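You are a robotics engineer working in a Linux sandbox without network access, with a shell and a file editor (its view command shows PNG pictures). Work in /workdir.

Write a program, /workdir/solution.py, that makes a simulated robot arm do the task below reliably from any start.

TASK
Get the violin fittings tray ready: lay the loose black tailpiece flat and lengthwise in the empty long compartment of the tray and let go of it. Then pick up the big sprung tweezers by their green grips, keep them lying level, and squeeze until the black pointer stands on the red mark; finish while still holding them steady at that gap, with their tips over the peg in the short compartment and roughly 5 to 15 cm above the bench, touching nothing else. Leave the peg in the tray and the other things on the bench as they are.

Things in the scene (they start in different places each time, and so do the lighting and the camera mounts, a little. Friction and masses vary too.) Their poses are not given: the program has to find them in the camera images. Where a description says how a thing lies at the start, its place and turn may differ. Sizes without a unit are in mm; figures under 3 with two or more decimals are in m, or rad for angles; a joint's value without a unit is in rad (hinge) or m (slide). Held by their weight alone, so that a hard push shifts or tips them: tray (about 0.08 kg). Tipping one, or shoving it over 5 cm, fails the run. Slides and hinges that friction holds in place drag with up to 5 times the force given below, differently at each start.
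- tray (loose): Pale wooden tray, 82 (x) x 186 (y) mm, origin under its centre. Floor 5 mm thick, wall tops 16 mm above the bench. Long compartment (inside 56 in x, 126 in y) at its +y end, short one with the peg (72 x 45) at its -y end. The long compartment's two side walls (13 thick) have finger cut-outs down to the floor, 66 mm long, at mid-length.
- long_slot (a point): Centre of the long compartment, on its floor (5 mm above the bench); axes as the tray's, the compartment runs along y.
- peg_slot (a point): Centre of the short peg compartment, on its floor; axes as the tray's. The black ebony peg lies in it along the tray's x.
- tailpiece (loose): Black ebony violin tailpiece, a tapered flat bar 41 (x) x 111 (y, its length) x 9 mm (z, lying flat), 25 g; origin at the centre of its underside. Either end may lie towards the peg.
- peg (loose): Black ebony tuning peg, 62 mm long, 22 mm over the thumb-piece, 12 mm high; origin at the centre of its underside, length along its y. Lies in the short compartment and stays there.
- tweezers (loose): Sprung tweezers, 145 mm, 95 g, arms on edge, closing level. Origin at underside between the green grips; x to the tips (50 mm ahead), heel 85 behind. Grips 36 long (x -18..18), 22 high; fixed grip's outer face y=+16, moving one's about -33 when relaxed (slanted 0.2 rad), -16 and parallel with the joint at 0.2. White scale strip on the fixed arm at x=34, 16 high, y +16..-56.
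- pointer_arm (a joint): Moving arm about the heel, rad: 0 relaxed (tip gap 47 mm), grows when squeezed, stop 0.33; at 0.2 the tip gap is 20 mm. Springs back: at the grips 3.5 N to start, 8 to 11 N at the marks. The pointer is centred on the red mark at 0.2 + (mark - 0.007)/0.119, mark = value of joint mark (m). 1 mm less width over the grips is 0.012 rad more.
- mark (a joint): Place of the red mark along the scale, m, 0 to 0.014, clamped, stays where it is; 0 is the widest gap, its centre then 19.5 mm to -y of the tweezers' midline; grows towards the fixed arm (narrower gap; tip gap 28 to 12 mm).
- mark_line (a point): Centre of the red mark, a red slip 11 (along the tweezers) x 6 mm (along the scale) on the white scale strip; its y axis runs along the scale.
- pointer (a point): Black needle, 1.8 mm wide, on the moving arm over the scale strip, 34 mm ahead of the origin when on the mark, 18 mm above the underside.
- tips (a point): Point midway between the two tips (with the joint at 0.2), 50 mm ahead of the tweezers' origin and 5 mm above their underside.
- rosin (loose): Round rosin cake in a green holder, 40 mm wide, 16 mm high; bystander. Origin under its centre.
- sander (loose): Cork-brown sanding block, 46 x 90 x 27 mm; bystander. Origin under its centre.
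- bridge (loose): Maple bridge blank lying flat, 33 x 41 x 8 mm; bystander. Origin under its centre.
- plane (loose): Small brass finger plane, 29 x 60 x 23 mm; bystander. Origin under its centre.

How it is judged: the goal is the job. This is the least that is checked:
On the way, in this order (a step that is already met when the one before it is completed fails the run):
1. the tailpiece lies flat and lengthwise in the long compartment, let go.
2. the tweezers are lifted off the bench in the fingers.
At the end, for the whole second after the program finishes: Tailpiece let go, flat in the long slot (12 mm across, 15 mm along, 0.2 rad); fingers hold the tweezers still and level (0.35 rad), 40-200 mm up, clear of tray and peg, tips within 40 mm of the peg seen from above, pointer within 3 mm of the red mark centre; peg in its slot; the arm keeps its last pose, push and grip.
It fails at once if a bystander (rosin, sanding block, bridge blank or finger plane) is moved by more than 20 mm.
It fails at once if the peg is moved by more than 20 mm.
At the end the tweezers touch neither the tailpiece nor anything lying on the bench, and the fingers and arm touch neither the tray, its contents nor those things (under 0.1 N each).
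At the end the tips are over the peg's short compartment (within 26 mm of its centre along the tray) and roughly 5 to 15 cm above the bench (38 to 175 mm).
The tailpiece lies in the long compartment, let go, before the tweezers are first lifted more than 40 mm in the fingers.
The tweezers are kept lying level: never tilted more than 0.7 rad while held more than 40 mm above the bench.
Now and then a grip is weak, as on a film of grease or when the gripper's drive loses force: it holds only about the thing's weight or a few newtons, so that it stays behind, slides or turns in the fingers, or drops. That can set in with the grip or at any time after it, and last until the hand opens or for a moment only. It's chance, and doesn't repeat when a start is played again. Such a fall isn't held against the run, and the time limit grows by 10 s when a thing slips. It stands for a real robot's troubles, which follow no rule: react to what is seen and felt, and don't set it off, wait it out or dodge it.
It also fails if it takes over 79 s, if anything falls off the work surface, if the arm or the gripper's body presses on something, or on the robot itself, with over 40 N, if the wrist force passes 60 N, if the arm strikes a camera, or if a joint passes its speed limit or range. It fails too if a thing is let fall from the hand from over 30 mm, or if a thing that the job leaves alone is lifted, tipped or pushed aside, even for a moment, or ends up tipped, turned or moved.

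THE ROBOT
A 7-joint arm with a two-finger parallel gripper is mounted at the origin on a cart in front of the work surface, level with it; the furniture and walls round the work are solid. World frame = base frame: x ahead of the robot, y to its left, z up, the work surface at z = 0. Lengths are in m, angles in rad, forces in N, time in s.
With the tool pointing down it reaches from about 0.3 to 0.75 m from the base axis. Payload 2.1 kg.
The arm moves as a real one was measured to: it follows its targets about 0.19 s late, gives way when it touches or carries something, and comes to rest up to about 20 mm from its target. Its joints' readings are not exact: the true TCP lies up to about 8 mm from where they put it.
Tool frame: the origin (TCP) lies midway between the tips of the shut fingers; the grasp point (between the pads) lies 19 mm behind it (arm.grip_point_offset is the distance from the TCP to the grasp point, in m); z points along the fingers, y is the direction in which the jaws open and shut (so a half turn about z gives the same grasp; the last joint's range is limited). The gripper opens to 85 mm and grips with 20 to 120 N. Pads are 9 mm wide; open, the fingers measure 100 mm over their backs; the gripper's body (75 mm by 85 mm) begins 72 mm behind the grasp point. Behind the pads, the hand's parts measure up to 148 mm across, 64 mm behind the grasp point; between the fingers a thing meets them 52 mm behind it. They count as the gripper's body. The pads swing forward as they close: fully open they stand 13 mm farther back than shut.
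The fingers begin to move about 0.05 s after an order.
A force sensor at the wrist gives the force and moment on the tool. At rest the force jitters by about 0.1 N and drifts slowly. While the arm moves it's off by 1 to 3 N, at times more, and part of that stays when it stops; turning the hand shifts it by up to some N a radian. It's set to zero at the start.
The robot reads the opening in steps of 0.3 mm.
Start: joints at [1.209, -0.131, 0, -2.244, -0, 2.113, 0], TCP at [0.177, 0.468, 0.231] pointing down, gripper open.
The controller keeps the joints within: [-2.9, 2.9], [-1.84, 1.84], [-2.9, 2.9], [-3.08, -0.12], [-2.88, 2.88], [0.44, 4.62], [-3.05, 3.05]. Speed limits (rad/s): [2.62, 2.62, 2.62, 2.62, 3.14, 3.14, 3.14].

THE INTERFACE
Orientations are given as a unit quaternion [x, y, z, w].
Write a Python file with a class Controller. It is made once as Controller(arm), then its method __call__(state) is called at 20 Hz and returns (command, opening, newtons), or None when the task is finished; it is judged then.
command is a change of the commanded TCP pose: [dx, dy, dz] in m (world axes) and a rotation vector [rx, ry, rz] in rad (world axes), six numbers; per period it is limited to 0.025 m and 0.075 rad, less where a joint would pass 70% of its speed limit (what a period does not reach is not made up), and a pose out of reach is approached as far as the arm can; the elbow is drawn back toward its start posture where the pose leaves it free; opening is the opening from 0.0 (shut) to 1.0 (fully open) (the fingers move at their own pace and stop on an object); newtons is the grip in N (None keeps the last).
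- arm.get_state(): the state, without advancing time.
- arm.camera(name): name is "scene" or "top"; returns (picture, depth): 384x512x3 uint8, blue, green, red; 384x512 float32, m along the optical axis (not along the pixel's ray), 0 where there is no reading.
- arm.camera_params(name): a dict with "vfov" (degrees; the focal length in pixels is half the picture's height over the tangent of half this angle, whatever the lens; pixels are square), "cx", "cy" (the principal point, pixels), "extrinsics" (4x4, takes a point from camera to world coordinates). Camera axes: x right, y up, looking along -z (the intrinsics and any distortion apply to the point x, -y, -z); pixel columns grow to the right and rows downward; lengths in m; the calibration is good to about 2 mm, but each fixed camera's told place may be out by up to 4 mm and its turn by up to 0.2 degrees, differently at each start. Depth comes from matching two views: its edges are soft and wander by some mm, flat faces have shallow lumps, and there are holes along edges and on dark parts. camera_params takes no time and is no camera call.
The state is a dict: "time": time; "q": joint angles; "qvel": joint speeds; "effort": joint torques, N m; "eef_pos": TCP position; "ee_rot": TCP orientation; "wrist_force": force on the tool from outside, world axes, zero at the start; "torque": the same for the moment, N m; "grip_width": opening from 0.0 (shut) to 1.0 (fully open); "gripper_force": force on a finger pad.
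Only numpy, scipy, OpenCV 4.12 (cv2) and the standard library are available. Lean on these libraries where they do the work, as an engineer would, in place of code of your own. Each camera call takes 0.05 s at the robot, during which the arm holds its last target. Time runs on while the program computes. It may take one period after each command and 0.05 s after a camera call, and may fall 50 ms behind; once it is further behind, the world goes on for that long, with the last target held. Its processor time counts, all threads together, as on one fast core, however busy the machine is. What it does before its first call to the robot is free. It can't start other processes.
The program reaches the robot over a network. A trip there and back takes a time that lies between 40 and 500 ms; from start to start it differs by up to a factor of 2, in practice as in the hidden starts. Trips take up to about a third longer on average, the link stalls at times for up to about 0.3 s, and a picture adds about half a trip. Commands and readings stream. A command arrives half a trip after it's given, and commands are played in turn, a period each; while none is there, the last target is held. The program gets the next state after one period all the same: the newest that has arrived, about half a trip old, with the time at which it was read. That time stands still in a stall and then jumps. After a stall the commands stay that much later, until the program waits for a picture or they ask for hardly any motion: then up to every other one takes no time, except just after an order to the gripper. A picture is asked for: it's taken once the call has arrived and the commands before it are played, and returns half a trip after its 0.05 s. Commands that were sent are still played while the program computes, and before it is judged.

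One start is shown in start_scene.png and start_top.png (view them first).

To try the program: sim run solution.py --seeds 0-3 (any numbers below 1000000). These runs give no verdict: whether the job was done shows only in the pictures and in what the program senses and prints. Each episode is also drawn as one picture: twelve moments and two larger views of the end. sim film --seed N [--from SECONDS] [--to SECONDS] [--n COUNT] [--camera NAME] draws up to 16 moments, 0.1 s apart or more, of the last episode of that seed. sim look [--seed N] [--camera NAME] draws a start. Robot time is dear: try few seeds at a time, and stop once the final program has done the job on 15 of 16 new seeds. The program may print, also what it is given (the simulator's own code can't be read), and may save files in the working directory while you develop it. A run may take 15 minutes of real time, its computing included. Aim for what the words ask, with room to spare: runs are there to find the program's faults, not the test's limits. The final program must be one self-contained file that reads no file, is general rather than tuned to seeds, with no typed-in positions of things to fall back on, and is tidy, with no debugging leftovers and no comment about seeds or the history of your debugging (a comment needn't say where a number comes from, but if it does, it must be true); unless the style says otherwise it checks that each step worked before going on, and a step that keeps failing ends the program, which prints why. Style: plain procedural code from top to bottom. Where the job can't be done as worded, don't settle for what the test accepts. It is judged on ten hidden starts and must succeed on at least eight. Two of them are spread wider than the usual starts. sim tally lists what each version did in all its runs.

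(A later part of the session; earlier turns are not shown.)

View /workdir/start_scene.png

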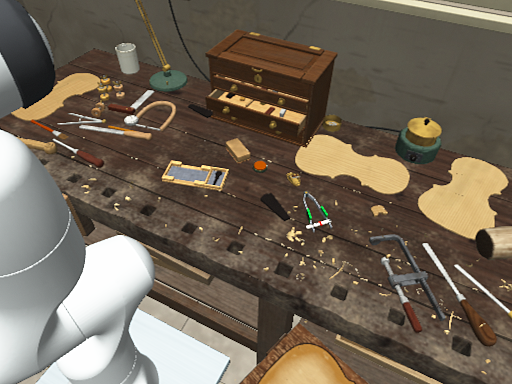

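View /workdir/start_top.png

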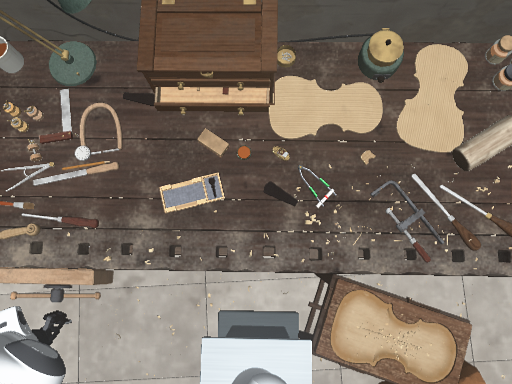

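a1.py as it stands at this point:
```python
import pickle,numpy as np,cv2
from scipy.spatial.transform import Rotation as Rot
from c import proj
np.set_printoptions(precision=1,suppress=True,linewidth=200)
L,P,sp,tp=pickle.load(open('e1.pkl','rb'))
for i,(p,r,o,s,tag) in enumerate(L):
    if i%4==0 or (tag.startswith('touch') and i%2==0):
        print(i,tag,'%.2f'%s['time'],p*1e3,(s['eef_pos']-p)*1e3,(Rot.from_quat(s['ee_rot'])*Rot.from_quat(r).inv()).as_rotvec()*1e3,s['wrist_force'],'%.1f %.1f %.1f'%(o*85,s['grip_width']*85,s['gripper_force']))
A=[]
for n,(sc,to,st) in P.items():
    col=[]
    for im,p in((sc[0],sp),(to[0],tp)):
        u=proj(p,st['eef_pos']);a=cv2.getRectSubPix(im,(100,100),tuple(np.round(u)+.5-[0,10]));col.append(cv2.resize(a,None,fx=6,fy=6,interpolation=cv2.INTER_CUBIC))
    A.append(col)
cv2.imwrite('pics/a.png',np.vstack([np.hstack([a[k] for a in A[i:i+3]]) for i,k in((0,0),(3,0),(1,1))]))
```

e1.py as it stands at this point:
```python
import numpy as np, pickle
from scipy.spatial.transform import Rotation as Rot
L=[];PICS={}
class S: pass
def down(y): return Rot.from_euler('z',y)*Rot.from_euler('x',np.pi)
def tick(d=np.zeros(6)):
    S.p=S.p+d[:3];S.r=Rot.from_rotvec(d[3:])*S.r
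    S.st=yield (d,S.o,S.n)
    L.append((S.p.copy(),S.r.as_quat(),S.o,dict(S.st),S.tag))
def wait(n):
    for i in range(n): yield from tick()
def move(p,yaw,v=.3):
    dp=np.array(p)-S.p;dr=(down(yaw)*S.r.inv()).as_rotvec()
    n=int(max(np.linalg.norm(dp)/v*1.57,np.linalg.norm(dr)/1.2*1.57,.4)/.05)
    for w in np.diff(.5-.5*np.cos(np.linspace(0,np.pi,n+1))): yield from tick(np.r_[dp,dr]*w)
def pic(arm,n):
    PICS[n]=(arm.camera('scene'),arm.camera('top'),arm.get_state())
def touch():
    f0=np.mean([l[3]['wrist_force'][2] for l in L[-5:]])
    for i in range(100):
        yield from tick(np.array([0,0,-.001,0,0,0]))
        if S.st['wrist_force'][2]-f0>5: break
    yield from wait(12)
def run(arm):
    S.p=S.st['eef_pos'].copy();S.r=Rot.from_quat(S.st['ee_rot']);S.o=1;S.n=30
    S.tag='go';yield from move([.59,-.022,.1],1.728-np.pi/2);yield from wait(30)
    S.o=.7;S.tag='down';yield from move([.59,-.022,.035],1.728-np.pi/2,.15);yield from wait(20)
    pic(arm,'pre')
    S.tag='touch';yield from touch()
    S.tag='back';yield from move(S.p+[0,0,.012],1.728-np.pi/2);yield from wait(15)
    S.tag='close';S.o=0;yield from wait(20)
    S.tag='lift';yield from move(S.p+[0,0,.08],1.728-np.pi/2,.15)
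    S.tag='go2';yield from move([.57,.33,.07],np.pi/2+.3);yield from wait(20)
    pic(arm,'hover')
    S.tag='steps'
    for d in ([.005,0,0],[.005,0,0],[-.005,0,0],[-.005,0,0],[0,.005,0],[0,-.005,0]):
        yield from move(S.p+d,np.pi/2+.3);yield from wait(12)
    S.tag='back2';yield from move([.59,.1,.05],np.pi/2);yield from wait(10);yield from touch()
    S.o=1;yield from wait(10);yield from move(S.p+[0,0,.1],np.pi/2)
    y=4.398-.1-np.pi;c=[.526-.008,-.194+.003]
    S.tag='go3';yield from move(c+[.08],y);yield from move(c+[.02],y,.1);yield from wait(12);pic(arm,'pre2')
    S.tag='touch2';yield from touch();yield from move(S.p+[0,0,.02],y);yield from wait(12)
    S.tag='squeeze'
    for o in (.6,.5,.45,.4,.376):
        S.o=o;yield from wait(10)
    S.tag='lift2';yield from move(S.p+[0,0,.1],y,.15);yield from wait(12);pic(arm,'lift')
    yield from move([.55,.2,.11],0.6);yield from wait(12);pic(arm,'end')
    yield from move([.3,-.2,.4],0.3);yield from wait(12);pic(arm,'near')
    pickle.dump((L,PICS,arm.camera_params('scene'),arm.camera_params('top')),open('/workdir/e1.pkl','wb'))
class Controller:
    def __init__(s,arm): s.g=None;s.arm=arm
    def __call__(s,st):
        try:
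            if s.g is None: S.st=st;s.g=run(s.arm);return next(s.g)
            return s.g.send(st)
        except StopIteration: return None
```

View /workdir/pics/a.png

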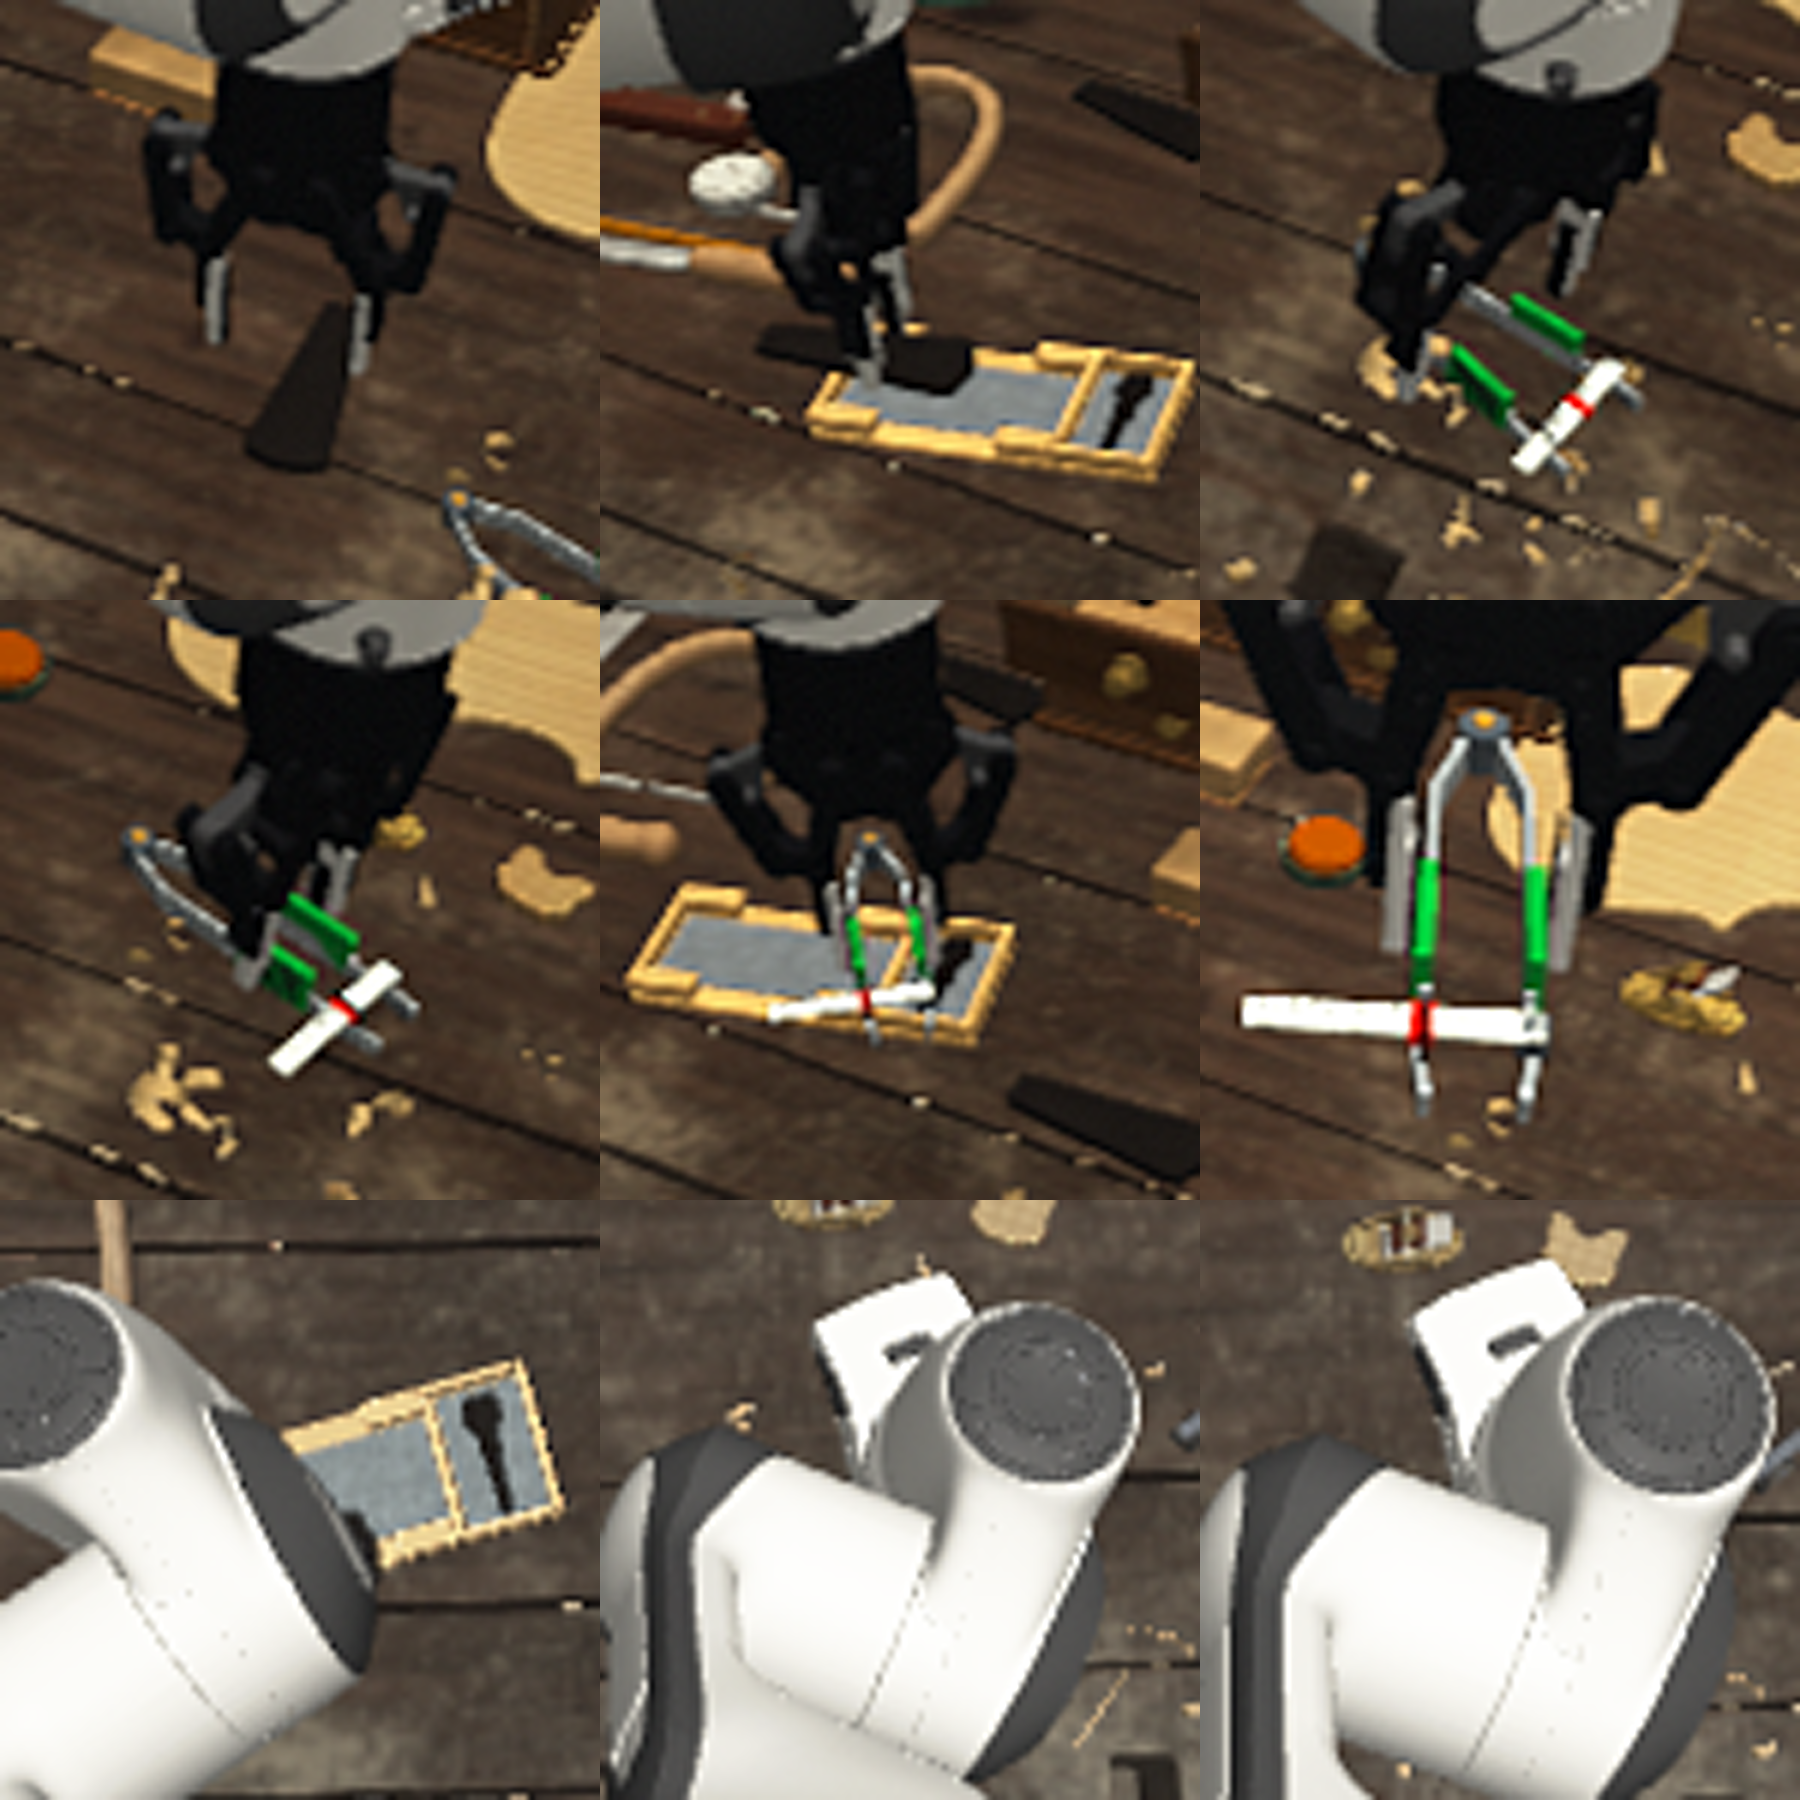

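```bash
cd /workdir; cat > part1.py <<'E'
"""Lay the tailpiece in the tray, then hold the tweezers squeezed to their mark over the peg.

Things are found by template search in a plan view of the bench and then measured by fitting
drawn models to the pictures. The job itself is the generator `job`, which yields one command
per period. Lengths are in m, except in the models' drawings, which are in mm.
"""
from types import SimpleNamespace

import cv2
import numpy as np
from scipy.optimize import least_squares
from scipy.spatial.transform import Rotation

MM = 0.001
PERIOD = 0.05

# ---------------------------------------------------------------- the things

TAIL_OUTLINE = np.array([(-10.3, -55.5), (10.3, -55.5), (20.5, 48), (11, 53.5), (0, 55.5),
                         (-11, 53.5), (-20.5, 48)])
TAIL_WIDTH = 0.031                      # at mid-length
FLOOR_Z, RIM_Z = 0.005, 0.016
LONG_SLOT = np.array([0, 0.025, FLOOR_Z])
PEG_SLOT = np.array([0, -0.0655, FLOOR_Z])
TIPS = np.array([0.050, 0, 0.005])
HEEL = np.array([-85.0, 0])
POINTER_RADIUS = 0.119


def rectangle(x0, x1, y0, y1):
    return np.array([(x0, y0), (x1, y0), (x1, y1), (x0, y1)], float)


def prism(outline, z0, z1):
    """Corners, in m, of an outline drawn in mm and raised from z0 to z1."""
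    return np.array([(x, y, z) for z in {z0, z1} for x, y in outline]) * MM


def turn(points, angle):
    """Plane points turned about the origin."""
    c, s = np.cos(angle), np.sin(angle)
    return np.asarray(points) @ np.array([[c, s], [-s, c]])


def wrap(angle, span=2 * np.pi):
    return (angle + span / 2) % span - span / 2


def to_world(thing, points):
    """Points of a thing (x, y, z, yaw and perhaps pitch, roll) in world coordinates."""
    angles = [thing["yaw"], thing.get("pitch", 0), thing.get("roll", 0)]
    return Rotation.from_euler("ZYX", angles).apply(points) + [thing[k] for k in "xyz"]


# A model is a list of (paint, convex solid), to be drawn in that order.

def tail_model(_):
    return [("side", prism(TAIL_OUTLINE, 0, 9)), ("top", prism(TAIL_OUTLINE, 9, 9))]


def tray_model(_):
    base = rectangle(-41, 41, -93, 93)
    walls = [rectangle(-41, 41, y, y + 5) for y in (-93, -43, 88)]
    for side in (-1, 1):
        walls += [rectangle(41 * side, inner * side, y0, y1)
                  for inner, y0, y1 in ((36, -93, -38), (28, -43, -8), (28, 58, 93))]
    return ([("side", prism(base, 0, 5)), ("top", prism(base, 5, 5)),
             ("felt", prism(rectangle(-28, 28, -38, 88), 5, 5)),
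             ("felt", prism(rectangle(-36, 36, -88, -43), 5, 5))]
            + [("side", prism(wall, 5, 16)) for wall in walls]
            + [("top", prism(wall, 16, 16)) for wall in walls])


def tweezers_model(tweezers):
    def moving(outline):
        return turn(outline * [1, -1] - HEEL, tweezers["joint"] - 0.2) + HEEL

    arm = [np.array([(-85, -1.5), (-85, 1.5), (-58, 14), (-57, 11.5)]),
           rectangle(-58, 36, 11.5, 14), np.array([(36, 11.5), (36, 14), (54, 12), (54, 10)])]
    grip = rectangle(-18, 18, 11, 16)
    mark = -19.5 + tweezers["mark"] / MM
    return ([("steel", prism(o, 0, 11)) for part in arm for o in (part, moving(part))]
            + [("steel", prism(rectangle(-90, -80, -5, 5), 0, 14))]
            + [("grip", prism(o, 0, 22)) for o in (grip, moving(grip))]
            + [("white", prism(rectangle(28.5, 39.5, -56, 16), 15, 16)),
               ("red", prism(rectangle(28.5, 39.5, mark - 3, mark + 3), 16.3, 16.3)),
               ("needle", prism(moving(rectangle(26, 41, 11.6, 13.4)), 17.5, 18.5))]
            + [("grip top", prism(o, 22, 22)) for o in (grip, moving(grip))])


def joint_on_mark(mark):
    return 0.2 + (mark - 0.007) / POINTER_RADIUS


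# ---------------------------------------------------------------- seeing

def make_view(picture, depth, params):
    pose = np.array(params["extrinsics"])
    return SimpleNamespace(
        image=picture.astype(np.float32), depth=depth, axes=pose[:3, :3], eye=pose[:3, 3],
        focal=picture.shape[0] / 2 / np.tan(np.radians(params["vfov"]) / 2),
        centre=np.array([params["cx"], params["cy"]]))


def project(view, points):
    local = (points - view.eye) @ view.axes
    return view.centre + view.focal * local[..., :2] * [1, -1] / -local[..., 2:]


def height_map(view):
    """World z of every pixel, 0 where the depth has a hole."""
    rows, cols = np.indices(view.depth.shape)
    up = view.axes[2]
    slope = (up[0] * (cols - view.centre[0]) - up[1] * (rows - view.centre[1])) / view.focal - up[2]
    return np.where(view.depth > 0, view.eye[2] + slope * view.depth, 0).astype(np.float32)


def outside(view, solid, pixels):
    """How far each pixel lies outside a convex solid's silhouette (negative inside)."""
    corners = project(view, solid)
    hull = corners[cv2.convexHull(corners.astype(np.float32), returnPoints=False)[:, 0]]
    edges = np.roll(hull, -1, 0) - hull
    normals = edges[:, ::-1] * [1, -1] / (np.hypot(*edges.T)[:, None] + 1e-9)
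    return (normals @ pixels.T - (normals * hull).sum(1)[:, None]).max(0)


def pixels_near(view, solids, margin):
    mask = np.zeros(view.depth.shape, np.uint8)
    for solid in solids:
        cv2.fillConvexPoly(mask, cv2.convexHull(np.round(project(view, solid)).astype(np.int32)), 1)
    return cv2.dilate(mask, cv2.getStructuringElement(cv2.MORPH_ELLIPSE, (2 * margin + 1,) * 2)) > 0


def placed(model, thing):
    """The model's parts in world coordinates."""
    frame = to_world(thing, np.vstack([np.zeros(3), np.eye(3)]))
    return [(paint, solid @ (frame[1:] - frame[0]) + frame[0]) for paint, solid in model(thing)]


def draw(view, model, thing, pixels, blur):
    """Each paint's share of each pixel; the background's is in column 0."""
    parts = placed(model, thing)
    paints = list(dict.fromkeys(paint for paint, _ in parts))
    shares = np.zeros((len(paints) + 1, len(pixels)))
    shares[0] = 1
    for paint, solid in parts:
        cover = np.clip(0.5 - outside(view, solid, pixels) / blur, 0, 1)
        shares *= 1 - cover
        shares[1 + paints.index(paint)] += cover
    return shares.T


def solve(residuals, thing, free, noise, steps=8):
    """Robust least squares over the keys of `free`, whose values are their typical changes."""
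    start = np.array([thing[key] for key in free])
    scale = np.array(list(free.values()))

    def varied(u):
        return {**thing, **dict(zip(free, start + (u - 1) * scale))}

    result = least_squares(lambda u: residuals(varied(u)), np.ones(len(free)), loss="soft_l1",
                           f_scale=noise, diff_step=0.02, xtol=0.005, ftol=1e-4, max_nfev=steps)
    return varied(result.x)


PLANAR = {"x": 0.003, "y": 0.003, "yaw": 0.05}


def fit(view, model, thing, free=PLANAR, blurs=(3.0, 1.3), hidden=None):
    """Move a model until it matches the picture; the paints' colours come from the picture."""
    for blur in blurs:
        mask = pixels_near(view, [solid for _, solid in placed(model, thing)], 3)
        if hidden is not None:
            mask &= ~hidden
        pixels = np.argwhere(mask)[:, ::-1].astype(float)
        seen = (cv2.GaussianBlur(view.image, (0, 0), blur / 3) if blur > 2 else view.image)[mask]
        shares = draw(view, model, thing, pixels, blur)
        weight = np.ones((len(pixels), 1))
        for _ in range(4):
            colours = np.linalg.lstsq(shares * weight, seen * weight, rcond=1e-3)[0]
            noise = 0.25 * np.abs(colours[1:] - colours[0]).mean()
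            error = np.abs(shares @ colours - seen).mean(1, keepdims=True)
            weight = 1 / np.sqrt(1 + (error / (2 * noise + 1)) ** 2)
        thing = solve(lambda t: ((draw(view, model, t, pixels, blur) @ colours - seen) * weight).ravel(),
                      thing, free, noise + 1)
    return thing


PLAN_STEP = 0.003
PLAN_X = np.arange(0.30, 0.78, PLAN_STEP)
PLAN_Y = np.arange(-0.52, 0.56, PLAN_STEP)


def plan_view(view, z):
    """The bench from straight above at height z: colours, scaled to the bench's, and heights."""
    x, y = np.meshgrid(PLAN_X, PLAN_Y)
    uv = project(view, np.dstack([x, y, np.full_like(x, z)])).astype(np.float32)
    colours = cv2.remap(view.image, uv, None, cv2.INTER_LINEAR, borderMode=cv2.BORDER_REPLICATE)
    heights = cv2.remap(height_map(view), uv, None, cv2.INTER_NEAREST)
    on_bench = np.abs(heights) < 0.012
    return colours / np.median(colours[on_bench], axis=0), heights


def ramp(values, zero, one):
    return np.clip((values - zero) / (one - zero), 0, 1).astype(np.float32)


def search(layers, reach, turns):
    """Best place and turn for templates on feature maps. A layer is (map, [(weight, outline)])."""
    half = int(reach / PLAN_STEP)
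    best = {"score": -np.inf}
    for yaw in np.linspace(-np.pi, np.pi, turns, endpoint=False):
        score = 0
        for feature, shapes in layers:
            template = np.zeros((2 * half + 1,) * 2, np.float32)
            for weight, outline in shapes:
                corners = np.round((turn(outline, yaw) * MM / PLAN_STEP + half + 0.5) * 3 - 0.5)
                fine = cv2.fillConvexPoly(np.zeros((6 * half + 3,) * 2, np.float32),
                                          corners.astype(np.int32), 1)
                template += weight * cv2.resize(fine, template.shape, interpolation=cv2.INTER_AREA) * 9 / fine.sum()
            score = score + cv2.matchTemplate(feature, template, cv2.TM_CCORR)
        _, peak, _, (col, row) = cv2.minMaxLoc(score)
        if peak > best["score"]:
            best = {"score": peak, "x": PLAN_X[col + half], "y": PLAN_Y[row + half], "z": 0.0, "yaw": yaw}
    return best


def search_tray(top):
    colours, _ = plan_view(top, 0.008)
    bright = ramp(colours.mean(2), 1.25, 1.6)
    felt = bright * ramp(colours[..., 0] / (colours[..., 2] + 0.01), 1.0, 1.15)
    outline, long, short = rectangle(-41, 41, -93, 93), rectangle(-28, 28, -38, 88), rectangle(-36, 36, -88, -43)
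    return search([(felt, [(0.5, long), (0.25, short)]),
                   (bright - felt, [(0.15, rectangle(28, 41, -38, 93)), (0.15, rectangle(-41, -28, -38, 93)),
                                    (0.1, rectangle(-36, 36, -43, -38)), (-0.4, long)])], 0.103, 48)


def search_tweezers(top):
    colours, _ = plan_view(top, 0.019)
    blue, green, red = cv2.split(colours)
    grips = [rectangle(-18, 18, 11, 16), turn(rectangle(-18, 18, -16, -11) - HEEL, -0.2) + HEEL]
    return search([(ramp(green - np.maximum(blue, red), 0.15, 0.6), [(0.35, grip) for grip in grips]),
                   (ramp(red, 1.5, 2.2), [(0.3, rectangle(29, 39, -56, 16))])], 0.07, 60)


def search_tail(views):
    darkness = 0
    for view in views:
        colours, heights = plan_view(view, 0.007)
        red = colours[..., 2]
        around = cv2.medianBlur(np.clip(red * 100, 0, 255).astype(np.uint8), 31) / 100
        dark = ramp(red / np.clip(around, 0.8, 1.3), 0.92, 0.68)
        dark[red > 1.9] = 0.4                                   # shavings may lie over anything
        dark[(heights < -0.012) | (heights > 0.045)] = 0
        darkness = darkness + dark / len(views)
    return search([(darkness, [(1.8, TAIL_OUTLINE), (-1.8, TAIL_OUTLINE * [1.9, 1.25])])], 0.076, 48)
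E
cat > t1.py <<'E'
from part1 import *
import pickle,glob,time,c
cv2.setNumThreads(1)
R={};A=[];B=[];C=[]
for f in sorted(glob.glob('s/s*.pkl')):
    o=pickle.load(open(f,'rb'));V=[make_view(*o[n],o[n+'_p']) for n in('top','scene')]
    t0=time.process_time()
    a=search_tray(V[0]);b=search_tail(V);w=search_tweezers(V[0]);t1=time.process_time()
    w.update(joint=0,mark=.007)
    aa=[fit(v,tray_model,a,blurs=(5,3,1.3)) for v in V];t2=time.process_time()
    bb=[fit(v,tail_model,b,blurs=(5,3,1.3)) for v in V];t3=time.process_time()
    ww=[fit(v,tweezers_model,w,{**PLANAR,'mark':.002},blurs=(5,3,1.3)) for v in V];t4=time.process_time()
    s=f[3:5]
    for k,x in(('tray',aa),('tail',bb),('tw',ww)):
        s+=' |%.2f %4.0f %4.0f %5.2f d %4.1f %4.1f %5.2f'%(x[0]['score'],x[0]['x']*1e3,x[0]['y']*1e3,x[0]['yaw'],(x[1]['x']-x[0]['x'])*1e3,(x[1]['y']-x[0]['y'])*1e3,x[1]['yaw']-x[0]['yaw'])
    print(s,'m %.1f %.1f'%(ww[0]['mark']*1e3,ww[1]['mark']*1e3),np.round(np.diff([t0,t1,t2,t3,t4]),2))
    P=lambda n,t,z,xs,ys:c.patch(o[n][0].astype('f4'),o[n+'_p'],(t['x'],t['y'],t['yaw']),z,np.arange(*xs,.2)/1e3,np.arange(*ys,-.2)/1e3)
    A.append([P(n,t,.016,(-100,70),(30,-70)) for n,t in zip(('top','scene'),ww)])
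    B.append([P(n,dict(t,yaw=t['yaw']+np.pi/2),.009,(-85,85),(30,-30))*2 for n,t in zip(('top','scene'),bb)])
    C.append([P(n,dict(t,yaw=t['yaw']+np.pi/2),.016,(-100,70),(50,-50)) for n,t in zip(('top','scene'),aa)])
im=np.vstack([np.hstack(np.median(X,0)) for X in(A,B,C)]).clip(0,255).astype('u1')
im[::50,::5]=(0,255,255);im[::5,::50]=(0,255,255)
cv2.imwrite('pics/a.png',im)
E
OMP_NUM_THREADS=1 OPENBLAS_NUM_THREADS=1 python3 t1.py; python3 - <<'E'
import pickle,numpy as np
np.set_printoptions(precision=3,suppress=True,linewidth=200)
L,P,sp,tp=pickle.load(open('/workdir/e1.pkl','rb'))
for n in P: print(n,P[n][2]['q'])
for a,b in((605,620),(686,696),(768,780),(822,830),(300,316)): print(np.mean([l[3]['torque'] for l in L[a:b]],0),np.std([l[3]['torque'] for l in L[a:b]],0))
E
```

View /workdir/pics/a.png

```text
00 |0.94  548  238 -0.29 d -3.3  0.3 -0.00 |0.89  632 -173  2.06 d -8.5 -2.9 -0.00 |0.85  592   49 -1.75 d -3.0 -0.9 -0.01 m 8.1 7.2 [0.25 0.31 0.05 0.18]
01 |0.96  615  312  0.27 d  4.2 -3.8 -0.00 |0.82  590  -21  1.71 d  2.0 -5.7  0.00 |0.79  527 -195 -1.82 d  3.7 -5.0 -0.02 m 5.2 6.1 [0.22 0.27 0.05 0.23]
02 |0.92  512  337 -0.24 d -5.8  2.8 -0.00 |0.60  487 -139 -2.56 d -8.3  1.5 -0.01 |0.79  539    6  1.31 d -4.9  2.7  0.01 m 10.0 10.5 [0.22 0.26 0.06 0.22]
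03 |0.89  506  231  0.05 d -0.2  2.7  0.00 |0.79  432 -163 -2.05 d -1.5  2.5  0.02 |0.75  572   26  0.02 d  0.9  4.0 -0.02 m 9.1 8.9 [0.22 0.31 0.05 0.21]
04 |0.95  620  154 -0.26 d -1.0 -2.9  0.01 |0.88  536   -8 -3.17 d -2.4 -4.9  0.00 |0.78  509 -177 -1.37 d  1.4 -4.4 -0.02 m 13.2 13.5 [0.22 0.28 0.05 0.21]
05 |0.97  629  292 -0.13 d -2.6  1.3  0.00 |0.89  414 -163  2.62 d -1.3 -0.6 -0.01 |0.70  534  -68 -1.02 d  0.5  0.7 -0.00 m 7.2 7.3 [0.2  0.25 0.05 0.18]
06 |0.94  482  233 -0.07 d  5.2  7.0 -0.00 |0.81  416 -121  0.85 d  2.5  3.8 -0.00 |0.76  578   37 -1.78 d  5.7  5.5 -0.01 m 2.7 3.0 [0.2  0.29 0.05 0.17]
07 |0.96  458  285 -0.16 d  2.0  0.2 -0.01 |0.93  448  -72 -1.05 d  0.5 -0.0  0.00 |0.80  478 -209  1.23 d  0.0  0.5  0.00 m 11.3 11.3 [0.19 0.28 0.05 0.19]
08 |0.96  460  338  0.17 d  3.2 -1.2 -0.00 |0.85  477 -209  1.86 d  1.7 -1.7 -0.01 |0.82  464  -83 -0.49 d  3.7 -0.6 -0.01 m 8.2 8.4 [0.19 0.27 0.05 0.18]
09 |0.96  464  344  0.16 d -5.7  3.0 -0.00 |0.79  435 -191 -1.69 d -6.3  2.3 -0.02 |0.75  493   23  2.18 d -4.9  2.8  0.01 m 9.5 10.4 [0.19 0.25 0.04 0.19]
10 |0.93  475  168 -0.21 d  2.9  2.4 -0.00 |0.89  579   84  2.11 d -1.6 -0.8 -0.00 |0.76  518 -247  1.12 d  3.3  0.4 -0.00 m 10.6 10.8 [0.22 0.33 0.05 0.2 ]
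11 |0.94  503  259 -0.28 d -0.0 -0.0  0.00 |0.90  635  -75  0.10 d  0.1 -0.2 -0.02 |0.86  445 -305 -0.11 d  1.3  0.6 -0.01 m 7.2 7.0 [0.24 0.34 0.06 0.21]
12 |0.92  527  321 -0.19 d -2.8 -5.4  0.00 |0.83  563   -7  2.03 d -5.6 -6.7  0.00 |0.68  506 -200 -2.44 d -0.4 -4.0  0.00 m 13.7 13.3 [0.22 0.33 0.05 0.21]
13 |0.96  553  178 -0.14 d -5.6 -1.4 -0.00 |0.87  586   10 -1.45 d -7.7 -3.4 -0.00 |0.73  522 -183  0.42 d -5.7 -1.5 -0.01 m 2.2 1.6 [0.22 0.29 0.06 0.23]
14 |0.93  600  296  0.22 d  3.2  0.4 -0.00 |0.90  577   51  0.96 d  1.0 -1.2 -0.02 |0.60  397 -308  1.81 d  2.2 -0.5  0.01 m 9.1 9.0 [0.22 0.3  0.06 0.21]
15 |0.97  549  294 -0.27 d -3.6 -5.6 -0.00 |0.76  597  -78 -2.26 d -6.6 -5.6  0.01 |0.70  460  -95  2.20 d -3.3 -3.7  0.01 m 3.7 3.7 [0.22 0.29 0.06 0.24]
16 |0.95  418  357 -0.09 d  2.7  4.5  0.00 |0.84  489  -28  0.46 d  0.1  3.2 -0.00 |0.86  504 -194  1.38 d  1.4  4.9  0.03 m 2.0 1.9 [0.23 0.33 0.06 0.25]
17 |0.94  526  263 -0.08 d  3.2  1.6  0.00 |0.75  533 -139 -0.62 d  2.7  0.2  0.03 |0.84  400 -360 -1.89 d  4.9  1.4  0.01 m 9.0 0.6 [0.23 0.31 0.07 0.23]
18 |0.97  577  217 -0.25 d  0.3 -5.8 -0.00 |0.76  430  -62 -1.75 d -1.2 -5.9 -0.02 |0.86  615 -106  1.27 d  0.2 -6.7  0.00 m 9.6 9.1 [0.22 0.32 0.06 0.2 ]
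19 |0.97  420  310 -0.27 d -7.5 -5.5  0.00 |0.84  474  -68 -1.28 d -7.1 -5.7  0.01 |0.78  497 -217  0.16 d -6.1 -3.9 -0.01 m 6.6 6.6 [0.23 0.32 0.06 0.24]
20 |0.96  518  252  0.02 d  3.1  2.7 -0.00 |0.83  419 -204  0.58 d  0.7  1.5 -0.00 |0.82  479   18  1.52 d  2.9  2.6  0.01 m -0.2 -0.3 [0.23 0.28 0.06 0.21]
21 |0.97  628  159 -0.25 d -1.0 -1.8 -0.00 |0.81  653 -210 -2.37 d -4.2 -3.8  0.01 |0.82  525   47 -1.21 d -0.7 -2.0 -0.01 m 2.6 2.3 [0.22 0.26 0.06 0.25]
22 |0.96  524  227  0.09 d -6.0  2.1 -0.00 |0.73  500 -128 -0.95 d -6.3  3.1  0.01 |0.81  516 -233 -2.89 d -4.6  4.7  0.01 m 19.9 20.7 [0.23 0.3  0.06 0.24]
23 |0.95  522  178 -0.24 d -1.6  3.8  0.00 |0.88  582  -33 -2.14 d -3.4  2.4  0.02 |0.82  498 -204  1.85 d  0.3  3.3  0.01 m 8.8 8.9 [0.22 0.27 0.05 0.21]
24 |0.97  468  322  0.01 d  2.2 -3.3 -0.00 |0.67  474 -175 -1.16 d -2.7 -4.8  0.01 |0.56  620   23 -0.87 d  2.8 -3.1 -0.01 m 5.1 4.9 [0.21 0.26 0.07 0.18]
25 |0.92  506  208 -0.08 d  1.2 -4.6 -0.01 |0.80  508 -250 -0.56 d -1.7 -3.4 -0.01 |0.73  467  -36  0.04 d  0.5 -2.9 -0.02 m 11.8 10.6 [0.21 0.33 0.06 0.19]
26 |0.96  634  261  0.12 d -1.9 -0.6  0.01 |0.89  534  -40  1.65 d -2.2 -1.8 -0.00 |0.76  577 -237  0.24 d  1.8  0.3 -0.00 m 12.2 11.9 [0.21 0.27 0.05 0.21]
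27 |0.98  580  165 -0.10 d -2.2  1.4 -0.00 |0.80  502 -101 -0.53 d -4.6  0.6 -0.01 |0.78  457 -271 -2.97 d -2.4  2.3  0.01 m 3.6 3.7 [0.22 0.27 0.05 0.19]
28 |0.95  487  220 -0.28 d -4.8 -1.4 -0.00 |0.77  549  -77 -0.12 d -6.5 -0.2 -0.00 |0.78  564 -248  2.49 d -6.0  1.1  0.01 m 7.6 8.2 [0.2  0.27 0.07 0.21]
29 |0.96  500  262 -0.13 d  8.9 -3.4 -0.00 |0.78  460  -30 -3.04 d  5.7 -5.4 -0.00 |0.85  546 -217 -0.21 d  8.0 -5.1 -0.02 m 6.3 5.6 [0.22 0.33 0.06 0.22]
pre [ 0.063  0.432 -0.102 -2.064  0.078  2.477 -0.264]
hover [ 0.368  0.538  0.174 -1.787 -0.12   2.324 -1.263]
pre2 [-0.247  0.374 -0.103 -2.201  0.065  2.546 -1.546]
lift [-0.333  0.223 -0.022 -2.186  0.032  2.413 -1.546]
end [ 0.22   0.268  0.131 -2.09  -0.035  2.373 -0.245]
near [-0.344 -0.633 -0.177 -2.258 -0.104  1.642 -0.771]
[-0.032 -0.028 -0.002] [0.008 0.005 0.007]
[-0.052 -0.019  0.   ] [0.007 0.005 0.004]
[-0.059  0.015  0.002] [0.005 0.007 0.005]
[-0.006  0.006  0.002] [0.023 0.005 0.004]
[-0.066 -0.014 -0.001] [0.017 0.006 0.006]
```

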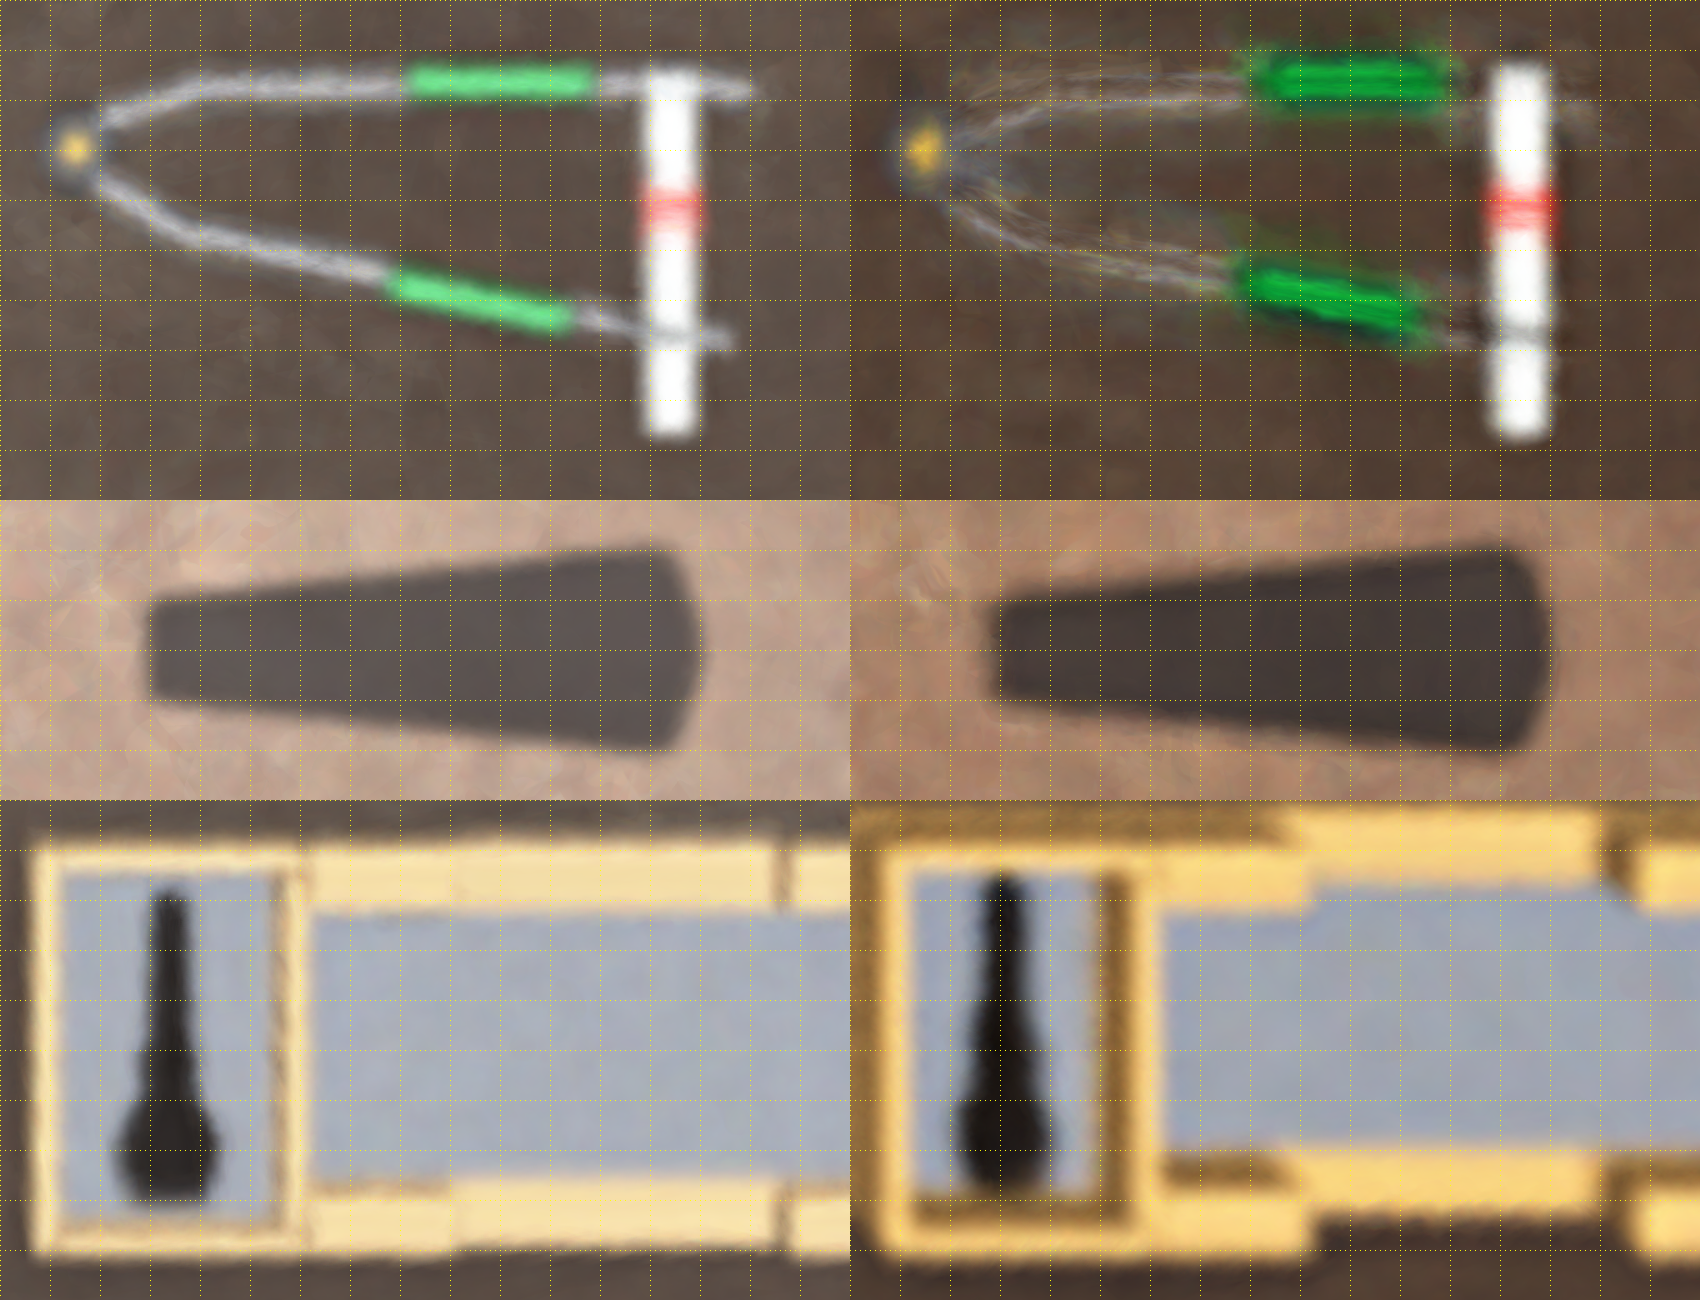

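```bash
cd /workdir; python3 - <<'E'
s=open('part1.py').read()
s=s.replace('grip = rectangle(-18, 18, 11, 16)\n','grip = rectangle(-18, 18, 10.5, 16)\n').replace('(-58, 14), (-57, 11.5)]),\n           rectangle(-58, 36, 11.5, 14), np.array([(36, 11.5), (36, 14), (54, 12), (54, 10)])]','(-60, 13.7), (-59, 10.7)]),\n           rectangle(-60, 36, 10.7, 13.7), np.array([(36, 10.7), (36, 13.7), (50, 13), (50, 10)])]')
open('part1.py','w').write(s)
E
cat > t2.py <<'E'
from part1 import *
import pickle,glob,time,c
def tm(t): return [("side", prism(TAIL_OUTLINE*[t['w'],t['l']], 0, t['h']))]
out=[]
for f in sorted(glob.glob('s/s*.pkl')):
    o=pickle.load(open(f,'rb'));V=[make_view(*o[n],o[n+'_p']) for n in('top','scene')]
    b=search_tail(V);b.update(h=9,w=1,l=1)
    w=search_tweezers(V[0]);w.update(joint=0,mark=.007)
    ww=[fit(v,tweezers_model,w,blurs=(5,3,1.3)) for v in V]
    b0=fit(V[0],tm,b,{**PLANAR,'w':.05,'l':.02},blurs=(5,3,1.3))
    b1=fit(V[1],tm,dict(b0,w=1,l=1),{**PLANAR,'h':2},blurs=(5,3,1.3))
    b2=fit(V[1],tm,dict(b1,h=9),blurs=(1.3,))
    out.append([b0['w'],b0['l'],b1['h']]+[1e3*(bb[k]-b0[k]-ww[1][k]+ww[0][k]) for bb in(b1,b2) for k in 'xy'])
np.set_printoptions(precision=2,suppress=True)
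print(np.median(out,0),np.std(out,0))
E
OMP_NUM_THREADS=1 python3 t2.py
cat > t3.py <<'E'
from part1 import *
import pickle
L,P,sp,tp=pickle.load(open('e1.pkl','rb'))
def held(t):
    m=tweezers_model(t);parts=[]
    w=32-(t['joint']-.2)/.012
    for y0,s in((16,1),(16-w,-1)):
        parts+=[('finger',prism(rectangle(t['a']-t['fw'],t['a']+t['fw'],y0+s*t['pt'],y0+s*14),t['pz']+6,50))]
    for y0,s in((16,1),(16-w,-1)):
        parts+=[('pad',prism(rectangle(t['a']-t['hw'],t['a']+t['hw'],y0,y0+s*t['pt']),t['pz'],t['pz']+37))]
    return parts+m
A=[]
for n in('lift','end','near'):
    st=P[n][2];v=make_view(*P[n][0],sp);R=Rotation.from_quat(st['ee_rot']).as_matrix()
    p=st['eef_pos'];t=dict(x=p[0],y=p[1],z=p[2]-.002,yaw=np.arctan2(-R[1,0],-R[0,0]),joint=.2,mark=.0056,a=0,pz=0,pt=7,hw=11,fw=7,pitch=0,roll=0)
    row=[]
    for model,free in((tweezers_model,{}),(held,{'a':3})):
        q=fit(v,model,t,blurs=(6,3))
        q=fit(v,model,q,{**PLANAR,'joint':.02,'pitch':.05,**free},blurs=(2,1.3))
        print(n,{k:round(float(q[k]-t[k]),4) for k in q})
        u=np.round(project(v,p)).astype(int);Y,X=np.mgrid[u[1]-45:u[1]+35,u[0]-40:u[0]+40];pix=np.c_[X.ravel(),Y.ravel()]*1.
        sh=draw(v,model,q,pix,1.3);seen=v.image[Y,X].reshape(-1,3);col=np.linalg.lstsq(sh,seen,rcond=None)[0]
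        row.append((sh@col).reshape(80,80,3))
    A.append(np.hstack([v.image[Y,X]]+row))
cv2.imwrite('pics/a.png',cv2.resize(np.vstack(A).clip(0,255).astype('u1'),None,fx=7,fy=7,interpolation=cv2.INTER_NEAREST))
E
python3 t3.py
```

View /workdir/pics/a.png

```text
[ 1.    1.    6.22  0.58  0.26 -0.09  0.06] [0.02 0.01 1.24 0.88 0.68 0.71 0.68]
lift {'x': -0.004, 'y': -0.0006, 'z': 0.0, 'yaw': 0.0792, 'joint': -0.0083, 'mark': 0.0, 'a': 0.0, 'pz': 0.0, 'pt': 0.0, 'hw': 0.0, 'fw': 0.0, 'pitch': 0.0109, 'roll': 0.0}
lift {'x': -0.0041, 'y': -0.0009, 'z': 0.0, 'yaw': 0.076, 'joint': -0.0087, 'mark': 0.0, 'a': 4.8952, 'pz': 0.0, 'pt': 0.0, 'hw': 0.0, 'fw': 0.0, 'pitch': 0.0059, 'roll': 0.0}
end {'x': -0.0037, 'y': -0.0001, 'z': 0.0, 'yaw': 0.0022, 'joint': -0.0044, 'mark': 0.0, 'a': 0.0, 'pz': 0.0, 'pt': 0.0, 'hw': 0.0, 'fw': 0.0, 'pitch': 0.1077, 'roll': 0.0}
end {'x': -0.005, 'y': -0.0015, 'z': 0.0, 'yaw': -0.018, 'joint': -0.02, 'mark': 0.0, 'a': -5.4692, 'pz': 0.0, 'pt': 0.0, 'hw': 0.0, 'fw': 0.0, 'pitch': 0.0655, 'roll': 0.0}
near {'x': -0.0054, 'y': 0.0029, 'z': 0.0, 'yaw': 0.0863, 'joint': -0.0061, 'mark': 0.0, 'a': 0.0, 'pz': 0.0, 'pt': 0.0, 'hw': 0.0, 'fw': 0.0, 'pitch': 0.0008, 'roll': 0.0}
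near {'x': -0.0053, 'y': 0.0028, 'z': 0.0, 'yaw': 0.0877, 'joint': -0.0105, 'mark': 0.0, 'a': -13.1098, 'pz': 0.0, 'pt': 0.0, 'hw': 0.0, 'fw': 0.0, 'pitch': 0.0021, 'roll': 0.0}
```

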